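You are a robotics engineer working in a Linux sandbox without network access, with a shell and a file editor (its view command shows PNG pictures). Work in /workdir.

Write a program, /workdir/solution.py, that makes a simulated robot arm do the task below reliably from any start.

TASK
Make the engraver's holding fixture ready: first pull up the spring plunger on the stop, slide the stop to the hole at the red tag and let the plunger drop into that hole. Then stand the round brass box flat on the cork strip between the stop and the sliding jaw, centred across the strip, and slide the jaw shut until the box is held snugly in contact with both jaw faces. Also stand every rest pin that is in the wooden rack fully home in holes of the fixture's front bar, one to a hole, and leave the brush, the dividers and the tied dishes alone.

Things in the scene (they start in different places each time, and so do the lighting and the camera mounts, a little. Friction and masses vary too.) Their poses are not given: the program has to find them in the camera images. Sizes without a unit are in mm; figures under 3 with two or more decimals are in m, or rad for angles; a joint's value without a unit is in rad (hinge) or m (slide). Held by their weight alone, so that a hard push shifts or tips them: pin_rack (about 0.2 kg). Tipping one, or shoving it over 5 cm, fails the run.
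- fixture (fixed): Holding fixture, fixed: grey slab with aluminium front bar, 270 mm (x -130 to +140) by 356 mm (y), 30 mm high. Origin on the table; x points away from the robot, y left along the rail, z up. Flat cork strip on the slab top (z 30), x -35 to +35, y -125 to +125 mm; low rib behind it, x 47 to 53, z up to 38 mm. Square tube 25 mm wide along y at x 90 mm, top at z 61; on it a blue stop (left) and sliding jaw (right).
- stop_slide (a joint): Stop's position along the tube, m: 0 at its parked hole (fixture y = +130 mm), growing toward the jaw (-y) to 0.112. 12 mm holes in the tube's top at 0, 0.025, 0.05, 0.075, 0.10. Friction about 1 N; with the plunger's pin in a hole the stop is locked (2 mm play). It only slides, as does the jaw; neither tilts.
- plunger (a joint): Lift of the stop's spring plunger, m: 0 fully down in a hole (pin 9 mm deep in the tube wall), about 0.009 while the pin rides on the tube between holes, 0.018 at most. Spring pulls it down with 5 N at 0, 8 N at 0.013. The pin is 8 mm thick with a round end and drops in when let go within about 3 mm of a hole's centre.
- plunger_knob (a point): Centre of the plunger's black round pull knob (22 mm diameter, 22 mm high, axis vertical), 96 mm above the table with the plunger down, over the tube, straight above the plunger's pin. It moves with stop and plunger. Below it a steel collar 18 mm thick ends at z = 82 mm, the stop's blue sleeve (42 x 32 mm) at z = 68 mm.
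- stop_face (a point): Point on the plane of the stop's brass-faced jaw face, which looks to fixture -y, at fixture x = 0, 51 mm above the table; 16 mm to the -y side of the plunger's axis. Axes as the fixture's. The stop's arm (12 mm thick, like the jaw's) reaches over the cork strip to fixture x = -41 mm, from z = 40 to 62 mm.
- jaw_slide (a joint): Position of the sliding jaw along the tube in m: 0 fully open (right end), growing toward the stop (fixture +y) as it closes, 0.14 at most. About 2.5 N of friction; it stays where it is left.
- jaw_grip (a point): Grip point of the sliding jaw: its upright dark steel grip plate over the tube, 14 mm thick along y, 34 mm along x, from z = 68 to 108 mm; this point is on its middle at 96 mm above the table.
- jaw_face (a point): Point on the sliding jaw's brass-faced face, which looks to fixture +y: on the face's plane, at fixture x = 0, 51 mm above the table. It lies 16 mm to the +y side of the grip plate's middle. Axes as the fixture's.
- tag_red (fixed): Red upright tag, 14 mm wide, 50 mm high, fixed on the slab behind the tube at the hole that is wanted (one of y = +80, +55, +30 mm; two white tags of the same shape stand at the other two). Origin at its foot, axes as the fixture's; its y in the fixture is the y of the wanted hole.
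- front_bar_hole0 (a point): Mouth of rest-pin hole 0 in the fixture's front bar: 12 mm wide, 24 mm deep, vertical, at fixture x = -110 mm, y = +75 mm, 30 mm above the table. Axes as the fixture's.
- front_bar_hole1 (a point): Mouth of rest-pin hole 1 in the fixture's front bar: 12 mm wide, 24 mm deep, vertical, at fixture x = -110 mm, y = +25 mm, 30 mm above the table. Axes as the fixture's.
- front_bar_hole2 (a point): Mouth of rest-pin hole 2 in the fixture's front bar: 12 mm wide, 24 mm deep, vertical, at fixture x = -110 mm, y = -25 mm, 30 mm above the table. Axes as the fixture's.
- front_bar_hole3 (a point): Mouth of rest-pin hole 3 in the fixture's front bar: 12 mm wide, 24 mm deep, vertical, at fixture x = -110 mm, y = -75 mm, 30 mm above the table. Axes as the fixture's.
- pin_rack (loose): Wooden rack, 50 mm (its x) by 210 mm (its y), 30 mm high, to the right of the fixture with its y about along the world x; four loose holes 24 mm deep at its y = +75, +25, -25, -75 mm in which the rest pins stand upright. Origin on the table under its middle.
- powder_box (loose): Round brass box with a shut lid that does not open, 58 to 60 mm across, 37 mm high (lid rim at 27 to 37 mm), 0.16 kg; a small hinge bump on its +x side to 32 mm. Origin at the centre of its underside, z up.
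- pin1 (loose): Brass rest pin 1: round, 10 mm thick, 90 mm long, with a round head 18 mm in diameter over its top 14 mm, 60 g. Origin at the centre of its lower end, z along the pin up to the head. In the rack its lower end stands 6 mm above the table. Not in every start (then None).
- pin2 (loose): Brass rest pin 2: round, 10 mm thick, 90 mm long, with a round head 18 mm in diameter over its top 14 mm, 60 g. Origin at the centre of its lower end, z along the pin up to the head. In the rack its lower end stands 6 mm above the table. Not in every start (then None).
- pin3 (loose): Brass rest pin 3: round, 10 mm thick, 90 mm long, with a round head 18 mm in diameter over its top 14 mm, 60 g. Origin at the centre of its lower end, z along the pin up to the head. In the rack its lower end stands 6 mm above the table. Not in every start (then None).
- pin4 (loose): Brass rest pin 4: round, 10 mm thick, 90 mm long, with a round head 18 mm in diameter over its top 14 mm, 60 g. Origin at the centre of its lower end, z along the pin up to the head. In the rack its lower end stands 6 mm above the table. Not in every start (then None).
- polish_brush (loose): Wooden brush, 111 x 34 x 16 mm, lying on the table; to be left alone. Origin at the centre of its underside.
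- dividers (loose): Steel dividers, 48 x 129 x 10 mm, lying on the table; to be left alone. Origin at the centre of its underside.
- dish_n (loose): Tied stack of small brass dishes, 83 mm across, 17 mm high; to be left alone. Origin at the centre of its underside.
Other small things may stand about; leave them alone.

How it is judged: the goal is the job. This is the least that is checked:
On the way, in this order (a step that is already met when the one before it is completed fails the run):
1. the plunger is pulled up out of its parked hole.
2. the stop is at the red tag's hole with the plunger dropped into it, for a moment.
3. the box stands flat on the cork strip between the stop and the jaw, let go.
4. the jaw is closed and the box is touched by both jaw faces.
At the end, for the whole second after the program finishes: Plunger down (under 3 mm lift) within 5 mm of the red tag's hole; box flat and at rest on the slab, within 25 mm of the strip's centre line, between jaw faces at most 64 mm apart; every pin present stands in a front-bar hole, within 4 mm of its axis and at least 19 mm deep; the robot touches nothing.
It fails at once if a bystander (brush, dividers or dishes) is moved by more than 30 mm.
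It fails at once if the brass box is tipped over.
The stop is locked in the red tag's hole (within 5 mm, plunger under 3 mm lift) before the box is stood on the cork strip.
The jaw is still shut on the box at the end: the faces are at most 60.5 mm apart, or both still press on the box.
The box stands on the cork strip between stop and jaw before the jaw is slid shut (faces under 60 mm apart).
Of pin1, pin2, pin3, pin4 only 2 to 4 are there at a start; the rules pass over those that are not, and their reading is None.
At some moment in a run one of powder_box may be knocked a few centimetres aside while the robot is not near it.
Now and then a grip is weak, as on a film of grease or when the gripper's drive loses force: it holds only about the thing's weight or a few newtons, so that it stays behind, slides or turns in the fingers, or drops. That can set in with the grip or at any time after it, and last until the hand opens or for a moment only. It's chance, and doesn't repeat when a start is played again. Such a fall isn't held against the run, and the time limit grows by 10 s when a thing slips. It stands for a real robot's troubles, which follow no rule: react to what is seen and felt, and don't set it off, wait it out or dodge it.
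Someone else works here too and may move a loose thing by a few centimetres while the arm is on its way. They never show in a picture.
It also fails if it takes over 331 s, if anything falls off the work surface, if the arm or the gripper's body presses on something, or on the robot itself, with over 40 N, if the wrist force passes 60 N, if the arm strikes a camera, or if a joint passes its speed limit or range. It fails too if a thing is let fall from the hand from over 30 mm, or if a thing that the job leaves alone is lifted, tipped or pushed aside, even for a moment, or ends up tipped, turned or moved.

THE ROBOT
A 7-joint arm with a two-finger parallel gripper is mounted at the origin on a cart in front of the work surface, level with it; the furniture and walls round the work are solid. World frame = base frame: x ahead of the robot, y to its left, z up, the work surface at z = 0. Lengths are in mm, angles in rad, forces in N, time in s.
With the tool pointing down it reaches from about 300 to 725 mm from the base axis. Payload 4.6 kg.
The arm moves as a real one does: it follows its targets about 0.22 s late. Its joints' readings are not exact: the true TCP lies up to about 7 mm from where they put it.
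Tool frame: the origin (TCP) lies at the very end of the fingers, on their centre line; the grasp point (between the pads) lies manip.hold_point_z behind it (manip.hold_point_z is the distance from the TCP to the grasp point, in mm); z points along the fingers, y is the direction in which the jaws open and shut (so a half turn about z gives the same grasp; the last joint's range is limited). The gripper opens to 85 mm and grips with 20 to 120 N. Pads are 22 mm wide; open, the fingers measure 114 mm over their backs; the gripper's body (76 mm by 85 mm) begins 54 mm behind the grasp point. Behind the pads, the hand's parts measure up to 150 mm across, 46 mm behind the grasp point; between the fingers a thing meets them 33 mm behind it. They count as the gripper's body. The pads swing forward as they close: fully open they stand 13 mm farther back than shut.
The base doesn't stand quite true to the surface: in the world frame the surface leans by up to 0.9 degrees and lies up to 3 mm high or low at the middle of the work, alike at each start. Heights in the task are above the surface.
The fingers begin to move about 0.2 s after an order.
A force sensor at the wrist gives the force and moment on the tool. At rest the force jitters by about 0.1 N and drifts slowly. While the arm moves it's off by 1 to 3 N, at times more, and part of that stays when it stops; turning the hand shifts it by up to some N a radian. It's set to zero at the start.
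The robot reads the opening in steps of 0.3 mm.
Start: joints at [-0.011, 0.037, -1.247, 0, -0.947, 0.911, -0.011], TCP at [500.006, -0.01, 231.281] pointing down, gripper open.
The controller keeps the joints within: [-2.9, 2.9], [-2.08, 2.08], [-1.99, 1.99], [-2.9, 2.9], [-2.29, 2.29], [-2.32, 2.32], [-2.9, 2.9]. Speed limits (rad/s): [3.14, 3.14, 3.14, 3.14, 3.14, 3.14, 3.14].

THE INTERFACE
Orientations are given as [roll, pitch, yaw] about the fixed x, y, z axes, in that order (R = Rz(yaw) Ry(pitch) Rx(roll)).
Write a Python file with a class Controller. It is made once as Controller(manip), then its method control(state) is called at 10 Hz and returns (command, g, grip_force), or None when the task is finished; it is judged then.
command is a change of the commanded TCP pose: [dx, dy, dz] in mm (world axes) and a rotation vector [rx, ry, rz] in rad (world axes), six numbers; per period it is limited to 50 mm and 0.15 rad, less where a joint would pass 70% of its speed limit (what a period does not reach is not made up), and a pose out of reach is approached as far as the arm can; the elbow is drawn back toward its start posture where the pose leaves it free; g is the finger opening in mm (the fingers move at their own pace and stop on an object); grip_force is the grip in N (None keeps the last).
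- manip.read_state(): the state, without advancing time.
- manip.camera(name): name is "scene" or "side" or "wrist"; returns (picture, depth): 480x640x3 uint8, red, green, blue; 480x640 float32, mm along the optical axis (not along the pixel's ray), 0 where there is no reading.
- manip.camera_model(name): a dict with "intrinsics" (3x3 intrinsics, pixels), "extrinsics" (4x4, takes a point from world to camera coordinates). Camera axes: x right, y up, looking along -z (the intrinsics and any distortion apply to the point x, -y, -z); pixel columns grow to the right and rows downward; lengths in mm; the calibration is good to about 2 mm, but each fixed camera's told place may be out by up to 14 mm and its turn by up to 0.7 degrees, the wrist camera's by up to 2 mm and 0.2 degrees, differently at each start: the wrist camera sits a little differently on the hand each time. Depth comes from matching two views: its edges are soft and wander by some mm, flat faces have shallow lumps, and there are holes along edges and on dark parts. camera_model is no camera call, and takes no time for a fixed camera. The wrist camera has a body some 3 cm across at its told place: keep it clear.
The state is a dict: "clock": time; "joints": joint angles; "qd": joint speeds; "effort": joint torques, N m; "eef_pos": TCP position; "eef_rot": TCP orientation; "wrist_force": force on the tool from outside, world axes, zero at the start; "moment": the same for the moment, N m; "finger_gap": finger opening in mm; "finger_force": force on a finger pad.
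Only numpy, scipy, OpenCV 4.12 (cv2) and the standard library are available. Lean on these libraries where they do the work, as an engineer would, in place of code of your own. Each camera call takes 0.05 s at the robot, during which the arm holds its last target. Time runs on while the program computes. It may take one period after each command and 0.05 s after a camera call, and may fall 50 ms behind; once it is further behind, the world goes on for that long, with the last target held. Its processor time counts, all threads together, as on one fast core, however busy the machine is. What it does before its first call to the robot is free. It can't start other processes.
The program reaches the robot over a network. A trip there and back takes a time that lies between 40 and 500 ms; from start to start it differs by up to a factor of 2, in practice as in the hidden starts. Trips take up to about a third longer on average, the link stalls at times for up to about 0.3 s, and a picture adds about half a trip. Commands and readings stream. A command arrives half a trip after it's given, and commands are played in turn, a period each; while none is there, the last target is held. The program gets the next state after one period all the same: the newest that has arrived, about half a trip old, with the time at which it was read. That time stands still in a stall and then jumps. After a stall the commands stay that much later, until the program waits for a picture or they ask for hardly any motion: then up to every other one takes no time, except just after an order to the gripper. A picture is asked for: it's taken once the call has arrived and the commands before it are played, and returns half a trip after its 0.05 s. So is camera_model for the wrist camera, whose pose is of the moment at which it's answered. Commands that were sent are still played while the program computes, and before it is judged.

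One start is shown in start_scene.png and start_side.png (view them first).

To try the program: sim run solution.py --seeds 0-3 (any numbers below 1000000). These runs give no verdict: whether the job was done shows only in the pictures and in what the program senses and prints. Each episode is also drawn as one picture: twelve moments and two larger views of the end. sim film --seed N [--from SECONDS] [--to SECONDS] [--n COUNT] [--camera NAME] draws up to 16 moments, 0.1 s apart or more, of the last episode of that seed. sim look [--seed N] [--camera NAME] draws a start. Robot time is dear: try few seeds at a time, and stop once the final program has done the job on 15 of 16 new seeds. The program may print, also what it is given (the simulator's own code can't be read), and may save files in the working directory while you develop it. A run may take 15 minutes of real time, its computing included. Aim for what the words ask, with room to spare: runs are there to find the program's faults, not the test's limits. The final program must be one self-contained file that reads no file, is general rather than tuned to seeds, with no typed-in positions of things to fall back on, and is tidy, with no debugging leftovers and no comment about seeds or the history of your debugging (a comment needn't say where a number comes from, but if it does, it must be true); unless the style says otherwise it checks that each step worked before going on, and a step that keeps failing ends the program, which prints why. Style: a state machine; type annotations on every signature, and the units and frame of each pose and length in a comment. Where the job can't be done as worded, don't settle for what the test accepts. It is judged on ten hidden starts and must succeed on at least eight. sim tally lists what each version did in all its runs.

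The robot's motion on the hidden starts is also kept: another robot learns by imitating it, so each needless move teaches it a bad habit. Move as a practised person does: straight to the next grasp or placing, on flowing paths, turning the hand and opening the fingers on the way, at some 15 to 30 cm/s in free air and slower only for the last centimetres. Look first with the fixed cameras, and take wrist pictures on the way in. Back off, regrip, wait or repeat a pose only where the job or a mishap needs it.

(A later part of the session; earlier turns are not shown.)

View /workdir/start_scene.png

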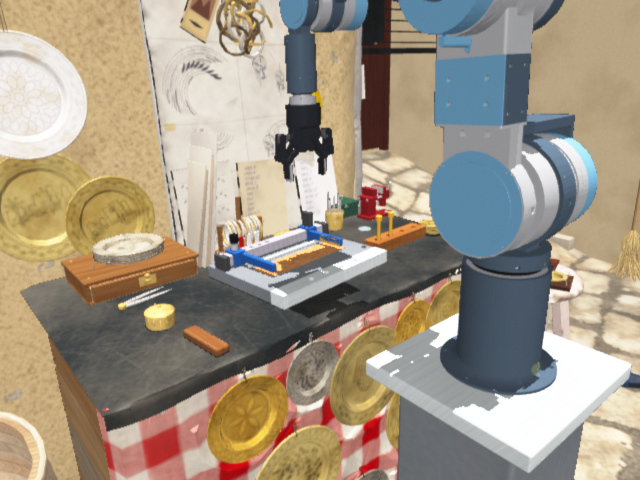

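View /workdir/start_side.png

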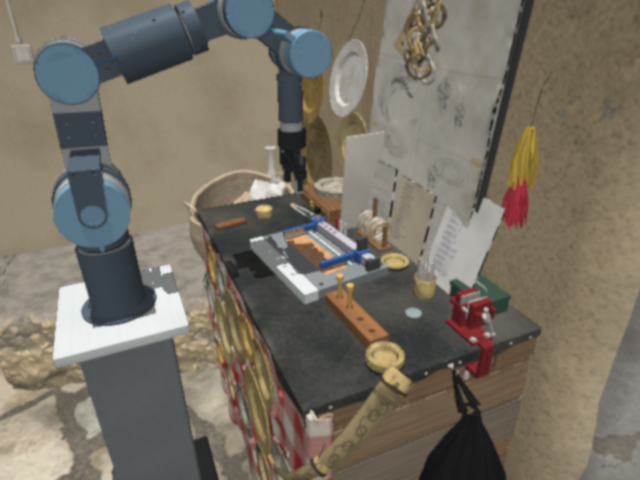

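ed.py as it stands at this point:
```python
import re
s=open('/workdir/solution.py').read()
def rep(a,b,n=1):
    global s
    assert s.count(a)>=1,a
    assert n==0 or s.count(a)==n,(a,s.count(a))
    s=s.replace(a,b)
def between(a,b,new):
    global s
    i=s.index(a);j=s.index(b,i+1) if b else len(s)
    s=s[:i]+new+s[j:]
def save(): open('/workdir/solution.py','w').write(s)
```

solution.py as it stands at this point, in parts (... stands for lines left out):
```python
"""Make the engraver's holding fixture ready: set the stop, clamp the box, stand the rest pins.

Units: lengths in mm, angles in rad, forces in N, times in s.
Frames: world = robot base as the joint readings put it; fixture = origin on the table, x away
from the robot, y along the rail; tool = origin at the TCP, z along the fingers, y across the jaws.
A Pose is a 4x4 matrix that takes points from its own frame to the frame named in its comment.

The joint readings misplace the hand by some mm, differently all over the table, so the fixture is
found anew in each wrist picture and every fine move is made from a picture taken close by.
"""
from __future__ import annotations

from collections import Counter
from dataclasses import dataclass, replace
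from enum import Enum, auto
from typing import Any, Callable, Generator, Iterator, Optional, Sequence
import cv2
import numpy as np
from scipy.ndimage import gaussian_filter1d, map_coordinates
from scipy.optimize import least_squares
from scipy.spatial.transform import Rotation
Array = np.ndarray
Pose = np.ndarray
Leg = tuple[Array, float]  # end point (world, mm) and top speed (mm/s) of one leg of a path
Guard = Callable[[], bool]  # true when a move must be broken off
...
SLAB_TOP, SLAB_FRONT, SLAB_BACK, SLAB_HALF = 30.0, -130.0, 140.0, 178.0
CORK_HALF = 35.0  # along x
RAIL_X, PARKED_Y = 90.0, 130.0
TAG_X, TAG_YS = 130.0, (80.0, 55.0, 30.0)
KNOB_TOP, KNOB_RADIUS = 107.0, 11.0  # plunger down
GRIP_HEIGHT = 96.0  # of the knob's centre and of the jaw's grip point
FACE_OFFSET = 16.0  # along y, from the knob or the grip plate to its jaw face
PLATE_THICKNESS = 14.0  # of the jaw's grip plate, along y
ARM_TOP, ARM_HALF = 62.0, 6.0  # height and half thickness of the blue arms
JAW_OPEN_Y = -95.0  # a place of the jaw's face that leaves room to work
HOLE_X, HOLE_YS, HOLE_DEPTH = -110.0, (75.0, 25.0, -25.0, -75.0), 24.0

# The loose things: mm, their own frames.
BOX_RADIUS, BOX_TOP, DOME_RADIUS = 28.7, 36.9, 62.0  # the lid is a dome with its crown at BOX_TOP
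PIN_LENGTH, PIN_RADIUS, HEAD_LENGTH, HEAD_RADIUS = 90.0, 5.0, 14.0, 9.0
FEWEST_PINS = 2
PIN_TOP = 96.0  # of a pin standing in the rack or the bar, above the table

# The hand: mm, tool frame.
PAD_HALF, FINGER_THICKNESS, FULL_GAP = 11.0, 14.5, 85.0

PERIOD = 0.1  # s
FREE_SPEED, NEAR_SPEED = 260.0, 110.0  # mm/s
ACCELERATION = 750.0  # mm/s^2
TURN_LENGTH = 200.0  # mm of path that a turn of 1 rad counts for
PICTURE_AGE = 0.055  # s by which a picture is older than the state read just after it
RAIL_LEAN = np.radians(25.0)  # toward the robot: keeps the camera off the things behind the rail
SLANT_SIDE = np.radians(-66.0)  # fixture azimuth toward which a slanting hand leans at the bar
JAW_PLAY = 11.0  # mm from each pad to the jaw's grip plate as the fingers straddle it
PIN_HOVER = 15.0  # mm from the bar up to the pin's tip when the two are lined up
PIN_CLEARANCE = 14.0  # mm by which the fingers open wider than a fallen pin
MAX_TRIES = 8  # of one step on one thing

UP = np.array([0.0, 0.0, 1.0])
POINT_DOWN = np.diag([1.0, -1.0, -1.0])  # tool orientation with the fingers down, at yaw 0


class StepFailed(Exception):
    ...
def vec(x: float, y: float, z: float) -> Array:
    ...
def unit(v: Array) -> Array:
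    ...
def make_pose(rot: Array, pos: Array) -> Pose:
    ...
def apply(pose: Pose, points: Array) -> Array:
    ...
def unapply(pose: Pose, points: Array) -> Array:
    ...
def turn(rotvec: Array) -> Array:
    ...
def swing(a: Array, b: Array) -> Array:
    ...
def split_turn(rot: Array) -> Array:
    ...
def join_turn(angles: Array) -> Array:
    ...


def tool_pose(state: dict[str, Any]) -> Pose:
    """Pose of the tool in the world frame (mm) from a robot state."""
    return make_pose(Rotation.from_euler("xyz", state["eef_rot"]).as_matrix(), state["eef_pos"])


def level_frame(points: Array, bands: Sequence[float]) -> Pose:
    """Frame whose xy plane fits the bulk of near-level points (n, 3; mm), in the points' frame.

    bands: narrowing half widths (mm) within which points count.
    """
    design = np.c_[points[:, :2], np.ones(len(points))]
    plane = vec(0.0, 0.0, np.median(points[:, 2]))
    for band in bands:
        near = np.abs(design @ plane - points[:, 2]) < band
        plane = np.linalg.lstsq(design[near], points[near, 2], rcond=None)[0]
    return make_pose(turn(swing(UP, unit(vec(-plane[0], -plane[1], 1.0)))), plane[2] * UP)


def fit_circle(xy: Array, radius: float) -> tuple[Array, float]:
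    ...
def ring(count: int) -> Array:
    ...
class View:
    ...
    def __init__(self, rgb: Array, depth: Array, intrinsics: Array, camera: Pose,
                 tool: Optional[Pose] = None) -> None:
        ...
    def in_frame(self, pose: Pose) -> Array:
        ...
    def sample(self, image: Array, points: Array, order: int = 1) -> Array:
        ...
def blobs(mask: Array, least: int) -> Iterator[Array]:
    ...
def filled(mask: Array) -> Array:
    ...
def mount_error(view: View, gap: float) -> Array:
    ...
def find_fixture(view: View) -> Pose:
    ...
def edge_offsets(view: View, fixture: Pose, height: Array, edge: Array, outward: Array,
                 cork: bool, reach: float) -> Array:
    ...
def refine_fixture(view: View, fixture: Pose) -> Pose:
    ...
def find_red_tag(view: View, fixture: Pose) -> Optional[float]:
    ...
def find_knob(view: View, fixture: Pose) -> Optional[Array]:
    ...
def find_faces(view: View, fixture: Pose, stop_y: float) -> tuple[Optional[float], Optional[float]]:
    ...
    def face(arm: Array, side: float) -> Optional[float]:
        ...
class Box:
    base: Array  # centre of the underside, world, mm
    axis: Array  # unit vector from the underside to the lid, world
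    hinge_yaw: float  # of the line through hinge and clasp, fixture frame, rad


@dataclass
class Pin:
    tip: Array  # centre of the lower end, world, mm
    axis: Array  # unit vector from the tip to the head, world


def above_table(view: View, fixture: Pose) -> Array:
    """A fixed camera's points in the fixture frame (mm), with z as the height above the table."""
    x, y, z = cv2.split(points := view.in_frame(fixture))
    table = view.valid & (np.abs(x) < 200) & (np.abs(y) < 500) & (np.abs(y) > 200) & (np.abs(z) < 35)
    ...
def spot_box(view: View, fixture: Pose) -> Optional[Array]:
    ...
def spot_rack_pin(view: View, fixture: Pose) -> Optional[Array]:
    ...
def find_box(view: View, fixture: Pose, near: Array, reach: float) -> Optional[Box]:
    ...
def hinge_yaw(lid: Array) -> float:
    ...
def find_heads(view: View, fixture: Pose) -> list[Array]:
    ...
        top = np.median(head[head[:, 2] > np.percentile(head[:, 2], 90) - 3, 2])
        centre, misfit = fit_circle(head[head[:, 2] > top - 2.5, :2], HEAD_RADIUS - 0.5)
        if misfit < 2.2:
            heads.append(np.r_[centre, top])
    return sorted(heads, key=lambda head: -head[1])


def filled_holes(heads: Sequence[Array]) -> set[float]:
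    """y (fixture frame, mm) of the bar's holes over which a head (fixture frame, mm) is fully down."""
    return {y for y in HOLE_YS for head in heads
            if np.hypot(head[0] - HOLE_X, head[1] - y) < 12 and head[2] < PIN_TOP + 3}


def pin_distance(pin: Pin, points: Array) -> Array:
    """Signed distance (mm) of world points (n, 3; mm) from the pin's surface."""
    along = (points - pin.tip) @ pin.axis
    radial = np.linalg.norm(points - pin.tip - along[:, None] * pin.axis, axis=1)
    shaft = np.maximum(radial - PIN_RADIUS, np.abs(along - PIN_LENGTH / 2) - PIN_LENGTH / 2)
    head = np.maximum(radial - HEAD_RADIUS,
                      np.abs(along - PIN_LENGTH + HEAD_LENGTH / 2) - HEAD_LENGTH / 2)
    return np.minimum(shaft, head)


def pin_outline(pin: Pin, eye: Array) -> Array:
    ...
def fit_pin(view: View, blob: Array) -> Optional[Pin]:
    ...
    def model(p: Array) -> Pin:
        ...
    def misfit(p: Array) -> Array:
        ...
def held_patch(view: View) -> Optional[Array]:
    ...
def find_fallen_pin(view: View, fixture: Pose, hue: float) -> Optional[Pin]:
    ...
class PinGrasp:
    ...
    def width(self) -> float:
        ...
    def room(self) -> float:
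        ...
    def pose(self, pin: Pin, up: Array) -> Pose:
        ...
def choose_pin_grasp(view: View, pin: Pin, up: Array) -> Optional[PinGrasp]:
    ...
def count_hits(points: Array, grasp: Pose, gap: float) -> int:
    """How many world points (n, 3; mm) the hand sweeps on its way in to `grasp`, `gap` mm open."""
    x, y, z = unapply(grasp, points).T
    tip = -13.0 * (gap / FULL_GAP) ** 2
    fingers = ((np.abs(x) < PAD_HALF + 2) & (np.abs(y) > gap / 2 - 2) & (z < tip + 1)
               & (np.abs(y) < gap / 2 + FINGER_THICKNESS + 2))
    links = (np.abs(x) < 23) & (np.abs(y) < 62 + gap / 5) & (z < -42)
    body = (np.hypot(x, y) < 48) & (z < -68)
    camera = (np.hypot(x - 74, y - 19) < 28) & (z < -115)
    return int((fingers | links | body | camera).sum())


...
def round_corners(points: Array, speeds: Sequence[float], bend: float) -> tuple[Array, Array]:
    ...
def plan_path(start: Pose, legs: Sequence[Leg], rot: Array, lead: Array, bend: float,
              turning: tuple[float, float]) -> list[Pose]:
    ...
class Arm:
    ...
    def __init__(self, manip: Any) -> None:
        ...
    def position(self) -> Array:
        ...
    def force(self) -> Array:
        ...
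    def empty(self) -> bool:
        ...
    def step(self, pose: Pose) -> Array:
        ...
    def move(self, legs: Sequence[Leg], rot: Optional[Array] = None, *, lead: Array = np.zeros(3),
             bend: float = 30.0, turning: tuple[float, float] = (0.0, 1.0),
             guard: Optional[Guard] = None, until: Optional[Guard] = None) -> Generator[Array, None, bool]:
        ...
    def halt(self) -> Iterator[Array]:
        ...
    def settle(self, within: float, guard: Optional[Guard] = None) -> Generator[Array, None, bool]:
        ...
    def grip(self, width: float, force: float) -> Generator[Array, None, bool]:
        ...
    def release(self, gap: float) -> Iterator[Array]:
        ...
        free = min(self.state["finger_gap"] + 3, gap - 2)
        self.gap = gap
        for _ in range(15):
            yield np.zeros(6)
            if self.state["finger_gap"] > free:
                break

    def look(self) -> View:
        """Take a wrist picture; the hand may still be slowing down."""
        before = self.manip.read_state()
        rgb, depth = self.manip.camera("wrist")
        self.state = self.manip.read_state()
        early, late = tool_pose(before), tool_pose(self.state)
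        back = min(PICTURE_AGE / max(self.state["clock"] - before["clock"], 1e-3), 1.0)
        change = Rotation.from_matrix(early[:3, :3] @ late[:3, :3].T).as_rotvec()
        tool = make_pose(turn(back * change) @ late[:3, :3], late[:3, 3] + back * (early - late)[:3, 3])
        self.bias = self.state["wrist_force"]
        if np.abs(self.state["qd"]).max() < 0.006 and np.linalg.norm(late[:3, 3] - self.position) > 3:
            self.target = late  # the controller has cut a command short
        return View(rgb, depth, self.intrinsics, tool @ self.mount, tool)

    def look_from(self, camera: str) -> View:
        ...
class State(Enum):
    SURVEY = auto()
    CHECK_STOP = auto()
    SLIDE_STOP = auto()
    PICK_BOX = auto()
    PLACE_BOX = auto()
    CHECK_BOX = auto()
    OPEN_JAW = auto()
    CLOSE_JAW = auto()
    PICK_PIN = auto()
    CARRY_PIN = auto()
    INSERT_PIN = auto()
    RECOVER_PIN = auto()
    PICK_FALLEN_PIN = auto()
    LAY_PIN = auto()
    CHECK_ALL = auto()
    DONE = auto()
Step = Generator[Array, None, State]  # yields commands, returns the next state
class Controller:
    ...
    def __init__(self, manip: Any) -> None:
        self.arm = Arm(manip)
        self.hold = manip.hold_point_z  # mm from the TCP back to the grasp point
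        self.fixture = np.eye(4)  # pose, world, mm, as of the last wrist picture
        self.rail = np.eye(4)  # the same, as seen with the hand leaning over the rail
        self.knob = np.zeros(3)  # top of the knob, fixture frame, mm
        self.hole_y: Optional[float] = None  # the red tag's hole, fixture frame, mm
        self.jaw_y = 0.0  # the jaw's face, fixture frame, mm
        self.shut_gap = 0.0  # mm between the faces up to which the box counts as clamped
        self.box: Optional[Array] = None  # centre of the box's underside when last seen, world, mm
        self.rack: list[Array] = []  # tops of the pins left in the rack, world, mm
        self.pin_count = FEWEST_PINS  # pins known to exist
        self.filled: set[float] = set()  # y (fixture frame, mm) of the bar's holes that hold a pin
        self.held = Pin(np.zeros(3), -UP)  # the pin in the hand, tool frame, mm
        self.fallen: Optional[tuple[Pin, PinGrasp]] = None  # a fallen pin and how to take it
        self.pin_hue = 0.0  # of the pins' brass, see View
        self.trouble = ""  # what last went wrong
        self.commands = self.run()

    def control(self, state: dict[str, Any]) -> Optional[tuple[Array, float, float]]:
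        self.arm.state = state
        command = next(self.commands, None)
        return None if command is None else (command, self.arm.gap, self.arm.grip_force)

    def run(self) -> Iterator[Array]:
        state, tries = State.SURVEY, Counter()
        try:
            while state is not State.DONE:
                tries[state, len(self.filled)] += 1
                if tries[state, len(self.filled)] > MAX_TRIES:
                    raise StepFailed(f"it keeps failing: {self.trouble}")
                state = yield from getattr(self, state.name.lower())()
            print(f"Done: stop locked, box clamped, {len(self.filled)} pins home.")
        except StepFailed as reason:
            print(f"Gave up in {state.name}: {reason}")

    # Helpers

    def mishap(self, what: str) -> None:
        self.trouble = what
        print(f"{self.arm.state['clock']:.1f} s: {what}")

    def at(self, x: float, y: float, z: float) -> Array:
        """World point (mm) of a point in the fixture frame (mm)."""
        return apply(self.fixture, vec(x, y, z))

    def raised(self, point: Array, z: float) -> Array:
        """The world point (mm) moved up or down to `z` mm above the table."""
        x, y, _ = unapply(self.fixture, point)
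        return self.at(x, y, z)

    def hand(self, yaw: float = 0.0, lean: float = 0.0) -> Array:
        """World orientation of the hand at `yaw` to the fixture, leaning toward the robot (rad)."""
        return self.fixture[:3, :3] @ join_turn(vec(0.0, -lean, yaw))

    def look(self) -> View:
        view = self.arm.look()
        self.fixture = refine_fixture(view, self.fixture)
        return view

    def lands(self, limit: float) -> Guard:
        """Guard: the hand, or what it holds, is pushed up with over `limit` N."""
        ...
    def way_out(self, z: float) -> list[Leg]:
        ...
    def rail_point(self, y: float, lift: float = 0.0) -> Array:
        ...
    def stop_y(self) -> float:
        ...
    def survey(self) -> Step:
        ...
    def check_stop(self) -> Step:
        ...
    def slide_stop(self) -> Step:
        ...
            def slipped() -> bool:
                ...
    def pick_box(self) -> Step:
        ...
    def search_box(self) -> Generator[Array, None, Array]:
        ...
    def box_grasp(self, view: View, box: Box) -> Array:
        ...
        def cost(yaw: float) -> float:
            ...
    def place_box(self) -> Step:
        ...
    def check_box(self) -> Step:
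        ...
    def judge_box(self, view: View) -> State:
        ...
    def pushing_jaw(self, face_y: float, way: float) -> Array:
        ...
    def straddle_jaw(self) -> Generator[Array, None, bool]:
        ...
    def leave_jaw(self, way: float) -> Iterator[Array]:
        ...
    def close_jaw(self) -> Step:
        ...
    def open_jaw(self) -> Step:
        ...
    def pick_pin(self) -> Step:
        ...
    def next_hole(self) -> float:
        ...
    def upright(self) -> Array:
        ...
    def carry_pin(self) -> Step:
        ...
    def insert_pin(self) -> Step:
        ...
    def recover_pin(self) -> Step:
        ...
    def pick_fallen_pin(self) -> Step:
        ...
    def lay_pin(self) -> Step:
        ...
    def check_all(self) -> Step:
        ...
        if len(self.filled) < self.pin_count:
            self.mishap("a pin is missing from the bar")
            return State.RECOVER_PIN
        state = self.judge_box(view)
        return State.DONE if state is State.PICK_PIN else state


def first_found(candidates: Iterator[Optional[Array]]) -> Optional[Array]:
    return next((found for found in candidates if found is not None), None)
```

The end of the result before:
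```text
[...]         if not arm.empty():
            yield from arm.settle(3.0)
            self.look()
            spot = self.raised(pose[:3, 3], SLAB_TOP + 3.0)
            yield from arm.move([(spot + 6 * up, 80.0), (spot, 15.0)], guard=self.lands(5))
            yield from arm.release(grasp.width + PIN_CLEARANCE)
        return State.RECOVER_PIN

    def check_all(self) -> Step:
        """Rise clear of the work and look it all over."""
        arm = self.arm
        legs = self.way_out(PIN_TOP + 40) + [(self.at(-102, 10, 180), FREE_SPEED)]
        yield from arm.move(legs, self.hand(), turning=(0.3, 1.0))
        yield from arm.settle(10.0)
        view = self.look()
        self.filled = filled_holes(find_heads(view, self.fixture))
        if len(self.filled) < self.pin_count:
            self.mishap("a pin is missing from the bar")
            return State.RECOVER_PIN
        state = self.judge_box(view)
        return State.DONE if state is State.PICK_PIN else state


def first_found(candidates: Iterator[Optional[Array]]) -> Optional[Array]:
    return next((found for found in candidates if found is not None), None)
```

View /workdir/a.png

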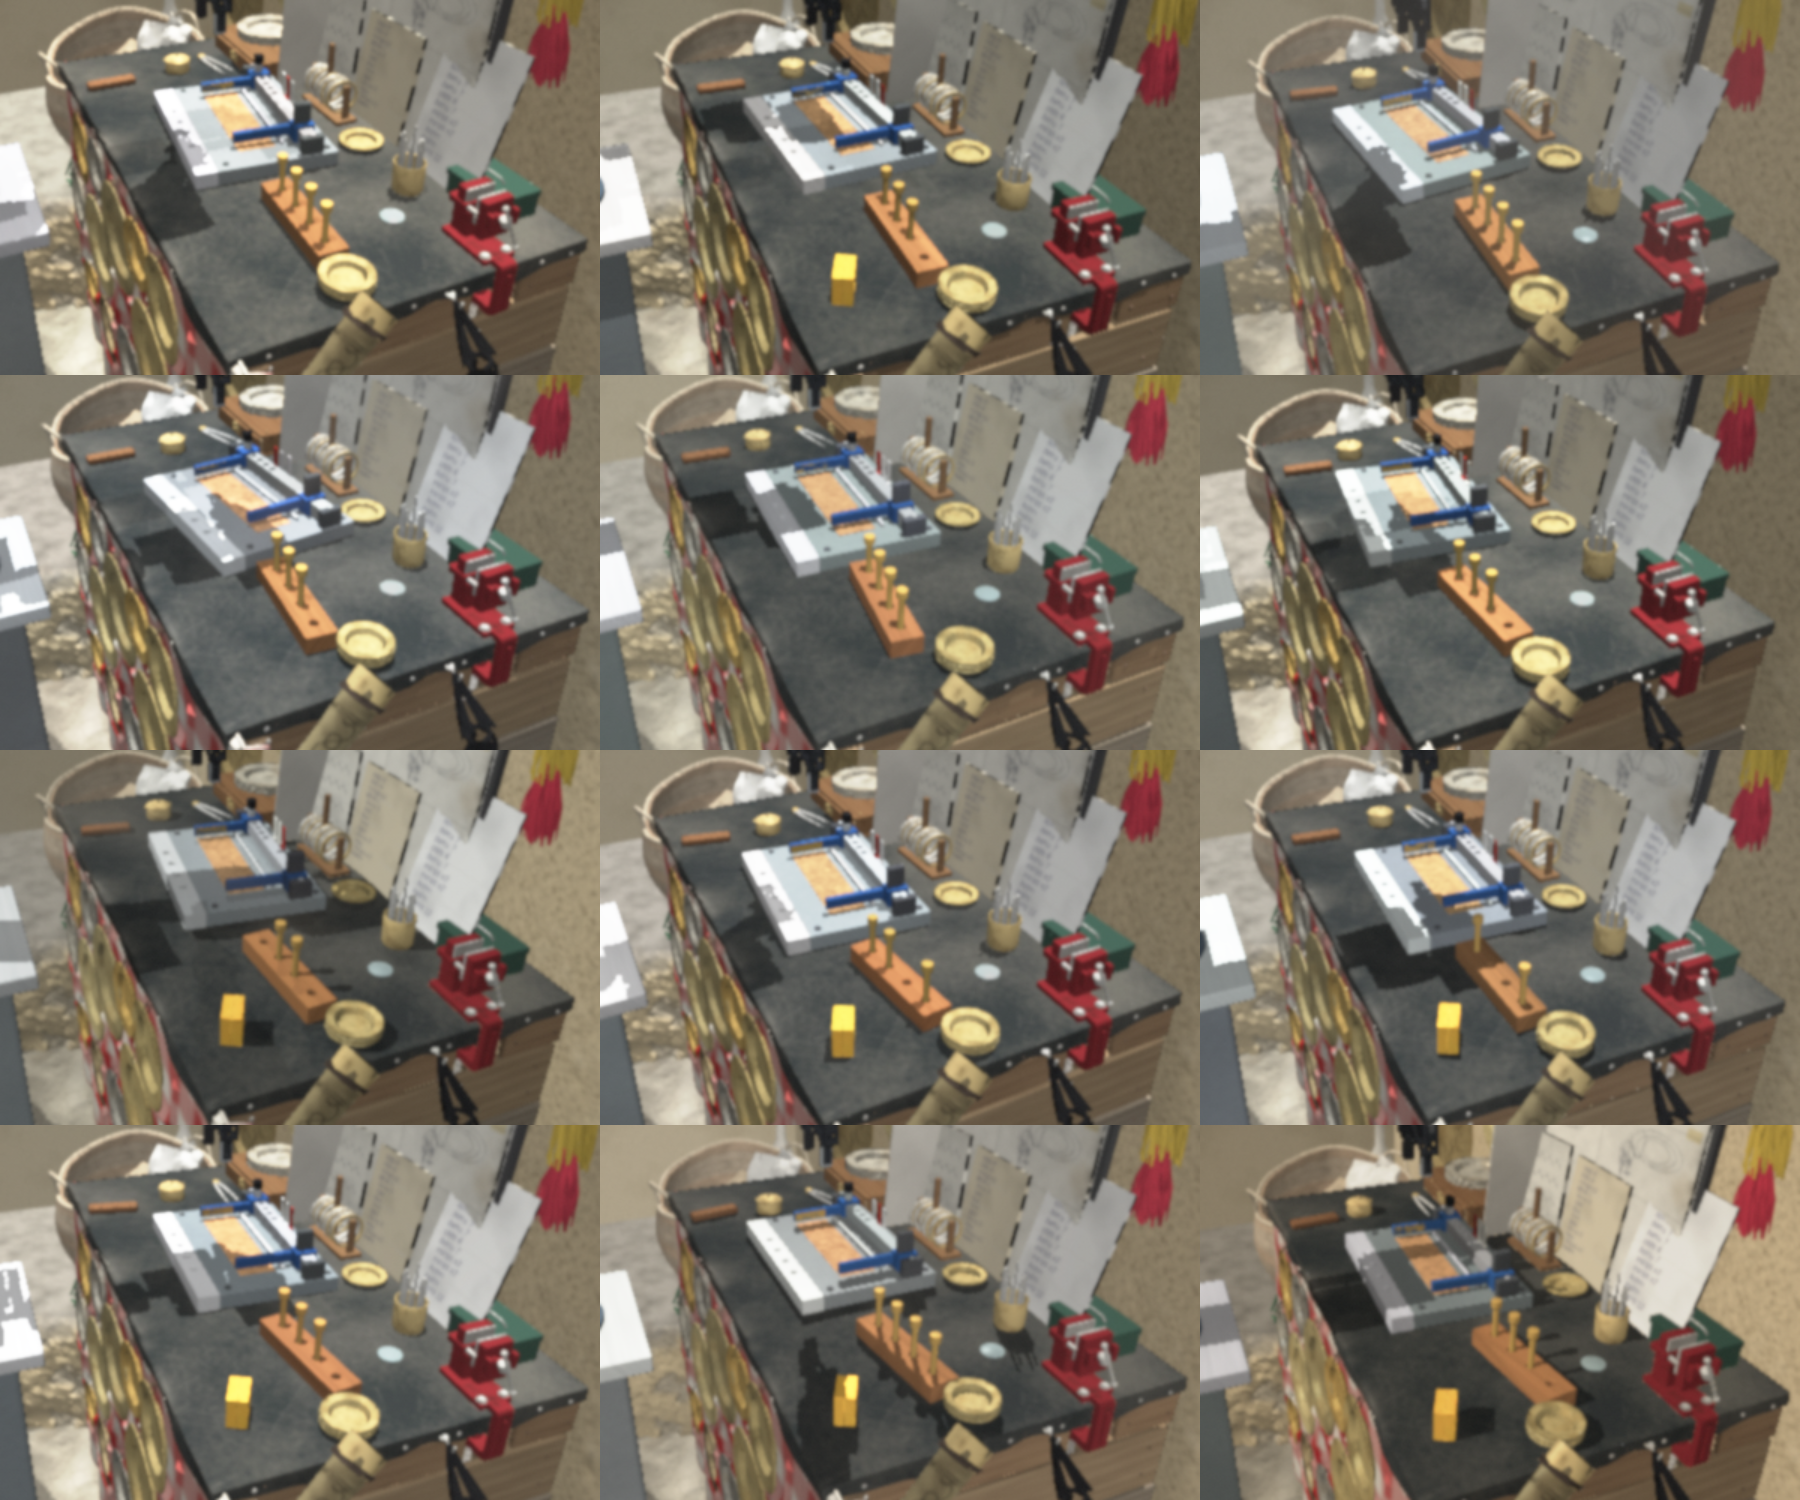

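```bash
cd /workdir; cat > e5.py <<'E'
from ed import *
rep('''A Pose is a 4x4 matrix that takes points from its own frame to the frame named in its comment.
''','''A Pose is a 4x4 matrix that takes points from its own frame to the frame named in its comment.
A leg of a path is (end point in the world frame in mm, top speed in mm/s). A "height" is in mm
above the table, which is the fixture frame's z.
''')
between("def filled_holes","def pin_distance",'''def sort_heads(heads: Sequence[Array]) -> tuple[set[float], list[Array]]:
    """y of the bar's holes with a pin fully home, and the other heads (all fixture frame, mm)."""
    holes, others = set(), []
    for head in heads:
        y = min(HOLE_YS, key=lambda hole: abs(head[1] - hole))
        if np.hypot(head[0] - HOLE_X, head[1] - y) < 12 and head[2] < PIN_TOP + 3:
            holes.add(y)
        else:
            others.append(head)
    return holes, others


''')
rep("PIN_CLEARANCE = 14.0","KNOB_GAP, PIN_GAP, BOX_GAP = 40.0, 36.0, 78.0  # mm: openings that clear a thing and its neighbours\nPIN_CLEARANCE = 14.0")
rep("FEWEST_PINS = 2\nPIN_TOP = 96.0  # of a pin standing in the rack or the bar, above the table","PIN_TOP = 96.0  # height of a pin standing in the rack or the bar\nFEWEST_PINS = 2")
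between("def first_found",None,"")
rep('''def level_frame(''','''def first_found(candidates: Iterator[Optional[Array]]) -> Optional[Array]:
    return next((found for found in candidates if found is not None), None)


def level_frame(''')
between("    def look(self) -> View:\n        view = self.arm.look()",None,'''    def look(self, within: float) -> Generator[Array, None, View]:
        """Take a wrist picture once the hand is `within` mm of its target; find the fixture in it."""
        yield from self.arm.settle(within)
        view = self.arm.look()
        self.fixture = refine_fixture(view, self.fixture)
        return view

    def look_at_load(self, within: float) -> Generator[Array, None, Optional[tuple[View, Array]]]:
        """As look, with the mask of the thing in the fingers; None if it is gone."""
        if self.arm.empty():
            return None
        view = yield from self.look(within)
        patch = held_patch(view)
        return None if self.arm.empty() or patch is None else (view, patch)

    def lands(self, limit: float) -> Guard:
        """Guard: the hand, or what it holds, is pushed up with over `limit` N."""
        return lambda: self.arm.force[2] > limit

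    def way_out(self, height: float) -> list[Leg]:
        """Legs that draw the open fingers back off a thing and up to `height` (mm)."""
        tool = self.arm.target  # world, mm
        if self.height(tool[:3, 3]) > height - 10:
            return []
        back = tool[:3, 3] - 25 * tool[:3, 2]  # world, mm
        return [(back, FREE_SPEED), (self.raised(back, max(height, self.height(back))), FREE_SPEED)]

    def rail_point(self, y: float, lift: float = 0.0) -> Array:
        """TCP position (world, mm) with the pads at the knob or the plate, `lift` mm higher.

        y: place along the rail, fixture frame, mm.
        """
        overlap = 13.0  # mm by which the fingertips reach past the grip point
        grip = apply(self.rail, vec(RAIL_X, y, GRIP_HEIGHT + lift))  # world, mm
        return grip + overlap * self.hand(lean=RAIL_LEAN)[:, 2]

    @property
    def stop_y(self) -> float:
        """y of the stop's face once it is set, fixture frame, mm."""
        return self.hole_y - FACE_OFFSET

    # The stop

    def survey(self) -> Step:
        """Find everything from the start pose, true up the wrist camera, and set off for the knob."""
        arm = self.arm
        scene, side, wrist = arm.look_from("scene"), arm.look_from("side"), arm.look()
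        arm.mount[:3, 3] -= mount_error(wrist, arm.state["finger_gap"])
        wrist = View(wrist.rgb, wrist.depth, wrist.intrinsics, wrist.tool @ arm.mount, wrist.tool)
        self.rail = self.fixture = refine_fixture(wrist, find_fixture(wrist))
        _, self.jaw_y = find_faces(wrist, self.fixture, PARKED_Y - FACE_OFFSET)
        if self.jaw_y is None:
            raise StepFailed("the wrist camera does not show the sliding jaw")
        self.box = first_found(spot_box(view, self.fixture) for view in (scene, side))
        pin = first_found(spot_rack_pin(view, self.fixture) for view in (side, scene))
        self.rack = [] if pin is None else [pin]
        arm.gap = KNOB_GAP
        yield from arm.move([(self.rail_point(PARKED_Y, 55), FREE_SPEED)], self.hand(lean=RAIL_LEAN))
        yield from arm.settle(3.0)
        return State.CHECK_STOP

    def check_stop(self) -> Step:
        """From above the knob: is the plunger down in the red tag's hole?"""
        view = yield from self.look(20.0)
        self.hole_y = self.hole_y or find_red_tag(view, self.fixture)
        knob = find_knob(view, self.fixture)  # fixture frame, mm
        if knob is None or self.hole_y is None:
            self.mishap("the knob or the red tag is not seen")
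            aside = vec(-5, -8, 8)  # world, mm: for another view
            yield from self.arm.move([(self.arm.position + aside, NEAR_SPEED)])
            yield from self.arm.settle(3.0)
            return State.CHECK_STOP
        self.knob, self.rail = knob, self.fixture
        if abs(knob[1] - self.hole_y) < 5 and knob[2] < KNOB_TOP + 3:
            return State.PICK_BOX
        self.trouble = "the plunger is not down in the red tag's hole"
        return State.SLIDE_STOP

    def slide_stop(self) -> Step:
        """Grip the knob, pull it up, slide the stop to the red tag and let the plunger drop."""
        arm = self.arm
        y, lift = self.knob[1], self.knob[2] - KNOB_TOP  # fixture frame, mm
        pulled = 14.0  # mm of plunger lift: clear of the tube, short of the plunger's end

        def slipped() -> bool:
            """The spring no longer pulls on the hand, or the stop is caught in a hole (forces in N)."""
            return arm.force[2] > -4.8 or abs(arm.force @ self.rail[:3, 1]) > 8

        legs = [(self.rail_point(y, lift + 28), NEAR_SPEED), (self.rail_point(y, lift), 70.0)]
        if not (yield from arm.move(legs, self.hand(lean=RAIL_LEAN), guard=self.lands(12))):
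            self.mishap("the fingers met something on the way to the knob")
        elif not (yield from arm.grip(2 * KNOB_RADIUS, 30.0)):
            self.mishap("the fingers missed the knob")
        else:
            yield from arm.move([(self.rail_point(y, pulled), 50.0)], guard=lambda: arm.force[2] < -25)
            yield from arm.settle(2.5)
            gently = np.clip(self.hole_y - y, -10, 10)  # mm along y: until the stop is seen to be free
            legs = [(self.rail_point(y + gently, pulled), 20.0), (self.rail_point(self.hole_y, pulled), 38.0)]
            if not ((yield from arm.move(legs, guard=slipped)) and (yield from arm.settle(2.0, slipped))):
                self.mishap("the knob slipped in the fingers")
        yield from arm.release(KNOB_GAP)
        yield from arm.move([(self.raised(arm.position, KNOB_TOP + 33), FREE_SPEED)])
        return State.CHECK_STOP

    # The box

    def pick_box(self) -> Step:
        """Look at the box on the way in, then grip it clear of its hinge and its neighbours."""
        arm = self.arm
        arm.gap = FULL_GAP
        if self.box is None:
            self.box = yield from self.search_box()
        rot, up = self.hand(np.radians(70.0)), self.fixture[:3, 2]
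        overlook = self.box + 125 * up - 55 * rot[:, 0]  # world, mm: puts the camera above the box
        yield from arm.move([(overlook, FREE_SPEED)], rot)
        view = yield from self.look(25.0)
        box = find_box(view, self.fixture, self.box, 170.0)
        if box is None:
            self.mishap("the box is not where it was last seen")
            self.box = None
            return State.PICK_BOX
        self.box, rot = box.base, self.box_grasp(view, box)
        yield from arm.move([(self.box + (BOX_TOP + 21) * up, FREE_SPEED)], rot, turning=(0.0, 0.9))
        yield from arm.settle(12.0)
        box = find_box(arm.look(), self.fixture, self.box, 80.0)
        if box is None or np.linalg.norm(box.base - self.box) > 10:
            self.mishap("the box has been moved")
            self.box = self.box if box is None else box.base
            return State.PICK_BOX
        self.box = box.base
        legs = [(self.box + (BOX_TOP + 3) * up, NEAR_SPEED), (self.box + BOX_GRIP * up, 80.0)]
        if not (yield from arm.move(legs, guard=self.lands(10))):
            self.mishap("the fingers met something on the way to the box")
        elif (yield from arm.grip(2 * BOX_RADIUS, 30.0)):
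            return State.PLACE_BOX
        else:
            self.mishap("the fingers missed the box")
        yield from arm.release(FULL_GAP)
        yield from arm.move([(self.box + 2 * BOX_TOP * up, NEAR_SPEED)])
        return State.PICK_BOX

    def search_box(self) -> Generator[Array, None, Array]:
        """Sweep the table from high up; the centre of the box's underside (world, mm)."""
        for point in (self.arm.position, self.at(0, 0, 0), self.at(0, 2 * SLAB_HALF, 0)):
            yield from self.arm.move([(self.raised(point, 240), FREE_SPEED)], self.hand())
            view = yield from self.look(10.0)
            box = find_box(view, self.fixture, point, 300.0)
            if box is not None:
                return box.base
        raise StepFailed("the box is nowhere to be seen with its lid up")

    def box_grasp(self, view: View, box: Box) -> Array:
        """Hand orientation (world) with free room that keeps hinge and clasp off pads and jaws."""
        points = view.points[::3, ::3][view.valid[::3, ::3]]  # world, mm
        distance = np.linalg.norm((points - box.base)[:, :2], axis=1)  # mm
        points = points[(distance > BOX_RADIUS + 5) & (distance < 120)]

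        def cost(yaw: float) -> float:
            from_pads = abs((box.hinge_yaw - yaw) % np.pi - np.pi / 2)  # rad
            grasp = make_pose(self.hand(yaw), box.base + BOX_GRIP * self.fixture[:3, 2])  # world, mm
            hits = sum(count_hits(points, grasp, gap) for gap in (FULL_GAP, 2 * BOX_RADIUS))
            return hits / 5 + 0.3 * abs(yaw - np.radians(75.0)) + 4 * abs(from_pads - np.radians(38.0))

        return self.hand(min(np.radians(np.arange(-10.0, 156.0, 5.0)), key=cost))

    def place_box(self) -> Step:
        """Carry the box over the stop's arm and stand it on the cork, against the stop's face."""
        arm, rot = self.arm, self.hand(np.pi / 2)
        base = unapply(arm.target, self.box)  # the box's underside, tool frame, mm
        legs = [(self.raised(self.box, ARM_TOP + 24), FREE_SPEED),
                (self.at(0, self.stop_y - BOX_RADIUS - 6, ARM_TOP + 16), FREE_SPEED)]
        yield from arm.move(legs, rot, lead=base, bend=45.0, turning=(0.15, 0.95), until=arm.empty)
        sight = yield from self.look_at_load(4.0)
        if sight is None:
            self.mishap("the box slipped out of the fingers")
            self.box = self.raised(arm.state["eef_pos"], 0.0)
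            return State.PICK_BOX
        view, _ = sight
        box = find_box(view, self.fixture, apply(view.tool, base), 25.0)
        if box is not None:
            base, askew = unapply(view.tool, box.base), swing(box.axis, self.fixture[:3, 2])
            if 0.06 < np.linalg.norm(askew) < 0.5:
                rot = turn(askew) @ rot
        y = (find_faces(view, self.fixture, self.stop_y)[0] or self.stop_y) - BOX_RADIUS  # fixture, mm
        legs = [(self.at(0, y - 5, ARM_TOP), NEAR_SPEED), (self.at(0, y - 4, SLAB_TOP + 5), 80.0),
                (self.at(0, y - 0.5, SLAB_TOP + 0.7), 20.0)]
        yield from arm.move(legs, rot, lead=base, bend=8.0, turning=(0.0, 0.6),
                            guard=lambda: arm.force[2] > 12 or arm.empty())
        self.box = apply(arm.target, base)
        if self.height(self.box) > SLAB_TOP + 15 and not arm.empty():
            self.mishap("the box met something on its way down")
            return State.PLACE_BOX
        yield from arm.release(BOX_GAP)
        yield from arm.move([(self.raised(arm.position, KNOB_TOP + 15), FREE_SPEED)])
        return State.CHECK_BOX

    def check_box(self) -> Step:
        """From above the cork: does the box stand as it should, and is the jaw shut on it?"""
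        view = yield from self.look(25.0)
        return self.judge_box(view)

    def judge_box(self, view: View) -> State:
        """What the picture says is still to be done for the box; PICK_PIN if it is clamped."""
        box = find_box(view, self.fixture, self.box, 120.0)
        stop, jaw = find_faces(view, self.fixture, self.stop_y)  # y, fixture frame, mm
        stop, self.jaw_y = stop or self.stop_y, self.jaw_y if jaw is None else jaw
        self.box = self.box if box is None else box.base
        x, y, z = unapply(self.fixture, self.box)  # fixture frame, mm
        flat = box is not None and box.axis @ self.fixture[:3, 2] > np.cos(0.07) and abs(z - SLAB_TOP) < 3
        if not (flat and abs(x) < 8 and stop - BOX_RADIUS - 15 < y < stop):
            self.mishap("the box does not stand flat on the middle of the cork by the stop")
            return State.OPEN_JAW if self.jaw_y > stop - 2 * BOX_RADIUS - 25 else State.PICK_BOX
        if stop - self.jaw_y > self.shut_gap:
            self.trouble = "the jaw does not shut on the box"
            return State.CLOSE_JAW
        self.shut_gap = min(self.shut_gap, stop - self.jaw_y + 0.8)
        return State.PICK_PIN

    # The jaw

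    def pushing_jaw(self, face_y: float, way: float) -> Array:
        """TCP position (world, mm) that has the jaw's face at face_y (fixture frame, mm).

        way: +1 when a pad pushes the plate toward the stop, -1 when it pushes it away.
        """
        return self.rail_point(face_y - FACE_OFFSET + way * JAW_PLAY)

    def straddle_jaw(self) -> Generator[Array, None, bool]:
        """Bring the fingers down on both sides of the grip plate; a grip would strain the rail."""
        arm, y = self.arm, self.jaw_y - FACE_OFFSET  # y of the plate, fixture frame, mm
        arm.gap, arm.grip_force = PLATE_THICKNESS + 2 * JAW_PLAY, 60.0
        legs = [(self.rail_point(y, 50), FREE_SPEED), (self.rail_point(y, 22), NEAR_SPEED),
                (self.rail_point(y), 70.0)]
        if (yield from arm.move(legs, self.hand(lean=RAIL_LEAN), bend=20.0, turning=(0.0, 0.75),
                                guard=self.lands(12))):
            arm.bias = arm.state["wrist_force"]
            return True
        self.mishap("the fingers met something on the way to the jaw")
        return False

    def leave_jaw(self, way: float) -> Iterator[Array]:
        """Ease off the plate, pushed along `way` * y, and rise to where the camera sees the box."""
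        off = self.arm.position + self.rail[:3, :3] @ vec(0, -way * JAW_PLAY, 2)  # world, mm
        legs = [(off, NEAR_SPEED), (self.raised(off, KNOB_TOP + 28), FREE_SPEED),
                (self.at(-15, self.stop_y - 45, KNOB_TOP + 33), FREE_SPEED)]
        yield from self.arm.move(legs, self.hand(), bend=22.0, turning=(0.35, 1.0))

    def close_jaw(self) -> Step:
        """Slide the jaw up to the box, then creep on until the box is felt against the stop."""
        arm, along = self.arm, self.rail[:3, 1]

        def snug() -> bool:
            """The jaw pushes back with more (N) than sliding it and the box takes."""
            return arm.force @ along < -9

        if (yield from self.straddle_jaw()):
            # y of the jaw's face (fixture frame, mm) at the first touch and with the box clamped
            touch = unapply(self.fixture, self.box)[1] - BOX_RADIUS
            shut = self.stop_y - 2 * BOX_RADIUS
            legs = [(self.pushing_jaw(touch - 1, 1), 100.0), (self.pushing_jaw(shut + 13, 1), 10.0)]
            if (yield from arm.move(legs, bend=0.0, until=snug)):
                yield from arm.settle(1.0)
            self.jaw_y = unapply(self.rail, arm.state["eef_pos"])[1] + FACE_OFFSET - JAW_PLAY
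            if snug():
                self.shut_gap = WIDEST_BOX
                if (arm.position - arm.state["eef_pos"]) @ along > 15:  # mm: met at speed
                    yield from arm.halt()
            else:
                self.mishap("the jaw met no resistance")
        yield from self.leave_jaw(1)
        return State.CHECK_BOX

    def open_jaw(self) -> Step:
        """Make room to place the box again."""
        arm = self.arm
        if (yield from self.straddle_jaw()):
            yield from arm.move([(self.pushing_jaw(JAW_OPEN_Y, -1), 100.0)],
                                guard=lambda: arm.force @ self.rail[:3, 1] > 12)
            self.jaw_y, self.shut_gap = JAW_OPEN_Y, 0.0
        yield from self.leave_jaw(-1)
        return State.CHECK_BOX

    # The pins

    def note_pins(self, view: View) -> list[Array]:
        """Note the pins seen at home in the bar; the tops (world, mm) of the other standing ones."""
        holes, others = sort_heads(find_heads(view, self.fixture))
        self.filled |= holes
        return [apply(self.fixture, head) for head in others]

    def pick_pin(self) -> Step:
        """Look at the rack on the way in and grip the head of the pin nearest the fixture."""
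        arm, up = self.arm, self.fixture[:3, 2]
        if not self.rack:
            return State.CHECK_ALL
        arm.gap = PIN_GAP
        legs = self.way_out(PIN_TOP + 36) + [(self.rack[0] + 34 * up, FREE_SPEED)]
        yield from arm.move(legs, self.hand(), bend=22.0, turning=(0.15, 1.0))
        yield from arm.settle(6.0)
        view = arm.look()
        self.rack = [top for top in self.note_pins(view) if np.linalg.norm(top - self.rack[0]) < RACK_LENGTH]
        if not self.rack:
            self.mishap("no pin stands where one was last seen")
            return State.CHECK_ALL
        self.pin_count = max(self.pin_count, min(len(self.filled) + len(self.rack), len(HOLE_YS)))
        top = self.rack[0]  # world, mm
        self.pin_hue = float(np.nanmedian(view.sample(view.hue, top + np.c_[5 * ring(12), np.zeros(12)])))
        if np.linalg.norm((top - arm.position)[:2]) > 45:  # mm: too far aside to be seen well
            return State.PICK_PIN
        depth = self.hold + HEAD_LENGTH / 2  # mm from the pin's top down to the TCP
        legs = [(top + 12 * up, NEAR_SPEED), (top - depth * up, 80.0)]
        if not (yield from arm.move(legs, bend=10.0, guard=self.lands(8))):
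            self.mishap("the fingers met something on the way to the pin")
        elif (yield from arm.grip(2 * HEAD_RADIUS, 22.0)):
            self.held, self.rack = Pin((PIN_LENGTH - depth) * UP, -UP), self.rack[1:]
            return State.CARRY_PIN
        else:
            self.mishap("the fingers missed the pin")
        yield from arm.release(PIN_GAP)
        return State.PICK_PIN

    def next_hole(self) -> float:
        """y (fixture frame, mm) of the hole to fill: from the left, so that no pin is in the way."""
        free = [y for y in HOLE_YS if y not in self.filled]
        if not free:
            raise StepFailed("the bar has no free hole")
        return next((y for y in free if all(y < other for other in self.filled)), free[0])

    def upright(self) -> Array:
        """Hand orientation (world) that stands the held pin upright, any slant to the free side."""
        rot, up = self.arm.target[:3, :3], self.fixture[:3, 2]
        rot = turn(swing(rot @ self.held.axis, up)) @ rot
        x, y, z = -rot[:, 2] @ self.fixture[:3, :3]  # toward the wrist, fixture frame
        return rot if z > 0.94 else turn((SLANT_SIDE - np.arctan2(y, x)) * up) @ rot

    def carry_pin(self) -> Step:
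        """Lift the pin and bring its tip over the bar's next hole; high if it must turn or pass pins."""
        arm, y = self.arm, self.next_hole()
        tip = apply(arm.target, self.held.tip)  # world, mm
        if self.held.axis[2] < -0.99 and all(y < other for other in self.filled):
            legs = [(self.raised(tip, max(SLAB_TOP + 40, self.height(tip) + 40)), CAREFUL_SPEED),
                    (self.at(HOLE_X + 8, y - 70, SLAB_TOP + 26), FREE_SPEED)]
        else:
            legs = [(self.raised(tip, PIN_TOP + 25), CAREFUL_SPEED),
                    (self.at(HOLE_X, y, PIN_TOP + 25), CAREFUL_SPEED)]
        legs.append((self.at(HOLE_X, y, SLAB_TOP + PIN_HOVER), legs[-1][1]))
        yield from arm.move(legs, self.upright(), lead=self.held.tip, bend=24.0, turning=(0.25, 0.75),
                            until=arm.empty)
        return State.INSERT_PIN

    def insert_pin(self) -> Step:
        """Line the pin up with the hole, both seen in one picture, and lower it home by feel."""
        arm, y = self.arm, self.next_hole()
        sight = yield from self.look_at_load(2.0)
        if sight is None:
            self.mishap("the pin slipped out of the fingers")
            return State.RECOVER_PIN
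        view, patch = sight
        pin = fit_pin(view, patch)
        if pin is not None:
            self.held = Pin(unapply(view.tool, pin.tip), pin.axis @ view.tool[:3, :3])
        rot = self.upright()
        hover = self.at(HOLE_X, y, SLAB_TOP + PIN_HOVER)  # of the tip, world, mm
        askew = Rotation.from_matrix(rot @ view.tool[:3, :3].T).magnitude()  # rad
        if askew > 0.08 or np.linalg.norm(apply(view.tool, self.held.tip) - hover) > 12:
            self.mishap("the pin has shifted in the fingers")
        else:
            # (mm of the tip above the hole's mouth, mm/s): slowest where it could meet the rim
            stages = ((7.0, 60.0), (1.5, 30.0), (-6.5, 11.0), (1.5 - HOLE_DEPTH, 50.0))
            legs = [(self.at(HOLE_X, y, SLAB_TOP + z), speed) for z, speed in stages]
            if (yield from arm.move(legs, rot, lead=self.held.tip, bend=3.0, turning=(0.0, 0.25),
                                    guard=lambda: arm.force[2] > 5 or arm.empty())):
                yield from arm.release(PIN_GAP)
                self.filled.add(y)
                return State.PICK_PIN
            self.mishap("the pin did not go down its hole")
        yield from arm.move([(hover, NEAR_SPEED)], rot, lead=self.held.tip, until=arm.empty)
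        return State.INSERT_PIN

    def recover_pin(self) -> Step:
        """Find out from above where a lost pin is: in the rack, in a hole, or lying about."""
        arm, pin = self.arm, None
        arm.gap = PIN_GAP
        x, y, _ = unapply(self.fixture, arm.state["eef_pos"])
        # TCP (x, y; fixture frame, mm): where it was lost, then a sweep over the fixture and its right
        for x, y in ((max(x - 30, HOLE_X), y), (HOLE_X, -240), (10, -240), (10, 60), (HOLE_X, 60)):
            legs = self.way_out(PIN_TOP + 36) + [(self.at(x, y, 190), FREE_SPEED)]
            yield from arm.move(legs, self.hand(), turning=(0.3, 1.0))
            view = yield from self.look(5.0)
            self.rack = max(self.note_pins(view), self.rack, key=len)
            if len(self.filled) + len(self.rack) >= self.pin_count:
                return State.PICK_PIN
            pin = find_fallen_pin(view, self.fixture, self.pin_hue)
            if pin is not None:
                grasp = choose_pin_grasp(view, pin, self.fixture[:3, 2])
                if grasp is None:
                    break
                self.fallen = pin, grasp
                return State.PICK_FALLEN_PIN
        if self.rack:
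            return State.PICK_PIN
        raise StepFailed("a pin is nowhere to be seen" if pin is None
                         else "there is no room for the fingers round a fallen pin")

    def pick_fallen_pin(self) -> Step:
        """Grip the fallen pin, after another look at it from close by."""
        arm, up = self.arm, self.fixture[:3, 2]
        pin, grasp = self.fallen
        pose = grasp.pose(pin, up)  # of the tool, world, mm
        entry = apply(pose, -70 * UP)  # world, mm: from here the hand goes in along its fingers
        legs = [(self.raised(entry, 150), FREE_SPEED), (entry, FREE_SPEED),
                (apply(pose, -45 * UP), NEAR_SPEED)]
        arm.gap = grasp.width + PIN_CLEARANCE
        yield from arm.move(legs, pose[:3, :3], turning=(0.0, 0.5), guard=self.lands(15))
        yield from arm.settle(2.0)
        seen = find_fallen_pin(arm.look(), self.fixture, self.pin_hue)
        if seen is None or np.linalg.norm(seen.tip - pin.tip) > 25 or seen.axis @ pin.axis < 0.95:
            self.mishap("the fallen pin is not where it was seen")
            return State.RECOVER_PIN
        pose = grasp.pose(seen, up)
        legs = [(apply(pose, -25 * UP), 80.0), (apply(pose, -6 * UP), 50.0), (pose[:3, 3], 15.0)]
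        yield from arm.move(legs, pose[:3, :3], bend=6.0, turning=(0.0, 0.4), guard=self.lands(6))
        if not (yield from arm.grip(grasp.width, 30.0)):
            self.mishap("the fingers missed the fallen pin")
            yield from arm.release(grasp.width + PIN_CLEARANCE)
            return State.RECOVER_PIN
        self.held = Pin(unapply(arm.target, seen.tip), seen.axis @ arm.target[:3, :3])
        return State.CARRY_PIN if grasp.slant < np.pi / 2 else State.LAY_PIN

    def lay_pin(self) -> Step:
        """Lay a pin that could only be gripped square on the open slab, its head to the free side."""
        arm, up = self.arm, self.fixture[:3, 2]
        grasp = replace(self.fallen[1], roll=0.0)
        rise = (HEAD_RADIUS - PIN_RADIUS) / (PIN_LENGTH - HEAD_LENGTH)  # slope of a lying pin
        tip = self.at((HOLE_X - CORK_HALF) / 2, -55, SLAB_TOP + PIN_RADIUS)  # world, mm
        pose = grasp.pose(Pin(tip, self.fixture[:3, :3] @ unit(vec(0, -1, rise))), up)  # world, mm
        legs = [(self.raised(arm.position, PIN_TOP + 30), CAREFUL_SPEED),
                (self.raised(pose[:3, 3], PIN_TOP + 30), CAREFUL_SPEED),
                (pose[:3, 3] + 35 * up, CAREFUL_SPEED)]
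        yield from arm.move(legs, pose[:3, :3], turning=(0.3, 0.75), until=arm.empty)
        if not arm.empty():
            yield from self.look(3.0)
            spot = self.raised(pose[:3, 3], SLAB_TOP + 3.0)  # of the TCP, world, mm
            yield from arm.move([(spot + 6 * up, 80.0), (spot, 15.0)], guard=self.lands(5))
            yield from arm.release(grasp.width + PIN_CLEARANCE)
        return State.RECOVER_PIN

    def check_all(self) -> Step:
        """Rise clear of the work to where one picture shows the pins and the box."""
        legs = self.way_out(PIN_TOP + 40) + [(self.at(HOLE_X + 8, 10, 180), FREE_SPEED)]
        yield from self.arm.move(legs, self.hand(), turning=(0.3, 1.0))
        view = yield from self.look(10.0)
        self.filled, _ = sort_heads(find_heads(view, self.fixture))
        if len(self.filled) < self.pin_count:
            self.mishap("a pin is missing from the bar")
            return State.RECOVER_PIN
        state = self.judge_box(view)
        return State.DONE if state is State.PICK_PIN else state
''')
rep('''    def raised(self, point: Array, z: float) -> Array:
        """The world point (mm) moved up or down to `z` mm above the table."""
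        x, y, _ = unapply(self.fixture, point)
        return self.at(x, y, z)
''','''    def height(self, point: Array) -> float:
        """Of a world point (mm) above the table, mm."""
        return float(unapply(self.fixture, point)[2])

    def raised(self, point: Array, height: float) -> Array:
        """The world point (mm) moved up or down to `height` (mm)."""
        x, y, _ = unapply(self.fixture, point)
        return self.at(x, y, height)
''')
rep("FREE_SPEED, NEAR_SPEED = 260.0, 110.0","FREE_SPEED, CAREFUL_SPEED, NEAR_SPEED = 260.0, 160.0, 110.0")
rep("PIN_LENGTH, PIN_RADIUS, HEAD","WIDEST_BOX, RACK_LENGTH = 60.0, 210.0\nPIN_LENGTH, PIN_RADIUS, HEAD")
rep("JAW_PLAY = 11.0","BOX_GRIP = 8.0  # mm from the box's underside up to the TCP\nJAW_PLAY = 11.0")
rep("self.pin_hue = 0.0  # of the pins' brass, see View","self.pin_hue = 0.65  # of the pins' brass (see View); measured anew at each pick")
rep("    # Helpers\n","    # Helpers\n")
rep('''    def mishap(self, what: str) -> None:
''','''    def mishap(self, what: str) -> None:
        """Report something that went wrong and is about to be put right."""
''')
rep('''    def run(self) -> Iterator[Array]:
''','''    def run(self) -> Iterator[Array]:
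        """Go from state to state until the job is done or a step has been tried too often."""
''')
rep('''class Pin:
    tip: Array  # centre of the lower end, world, mm
    axis: Array  # unit vector from the tip to the head, world''','''class Pin:
    tip: Array  # centre of the lower end, mm; world frame unless said otherwise
    axis: Array  # unit vector from the tip to the head, same frame''')
rep('''    hinge''' if False else "    x, y, z = unapply(grasp, points).T\n    tip = -13.0 * (gap / FULL_GAP) ** 2","    x, y, z = unapply(grasp, points).T  # tool frame, mm\n    tip = -13.0 * (gap / FULL_GAP) ** 2  # z of the fingertips, which draw back as they open")
rep("    camera = (np.hypot(x - 74","    camera = (np.hypot(x - 74") 
save()
E
python3 e5.py; python3 -c "import solution"; awk 'length>112{print FILENAME":"FNR}' solution.py; sed -n '1,/^class State/p' solution.py
```

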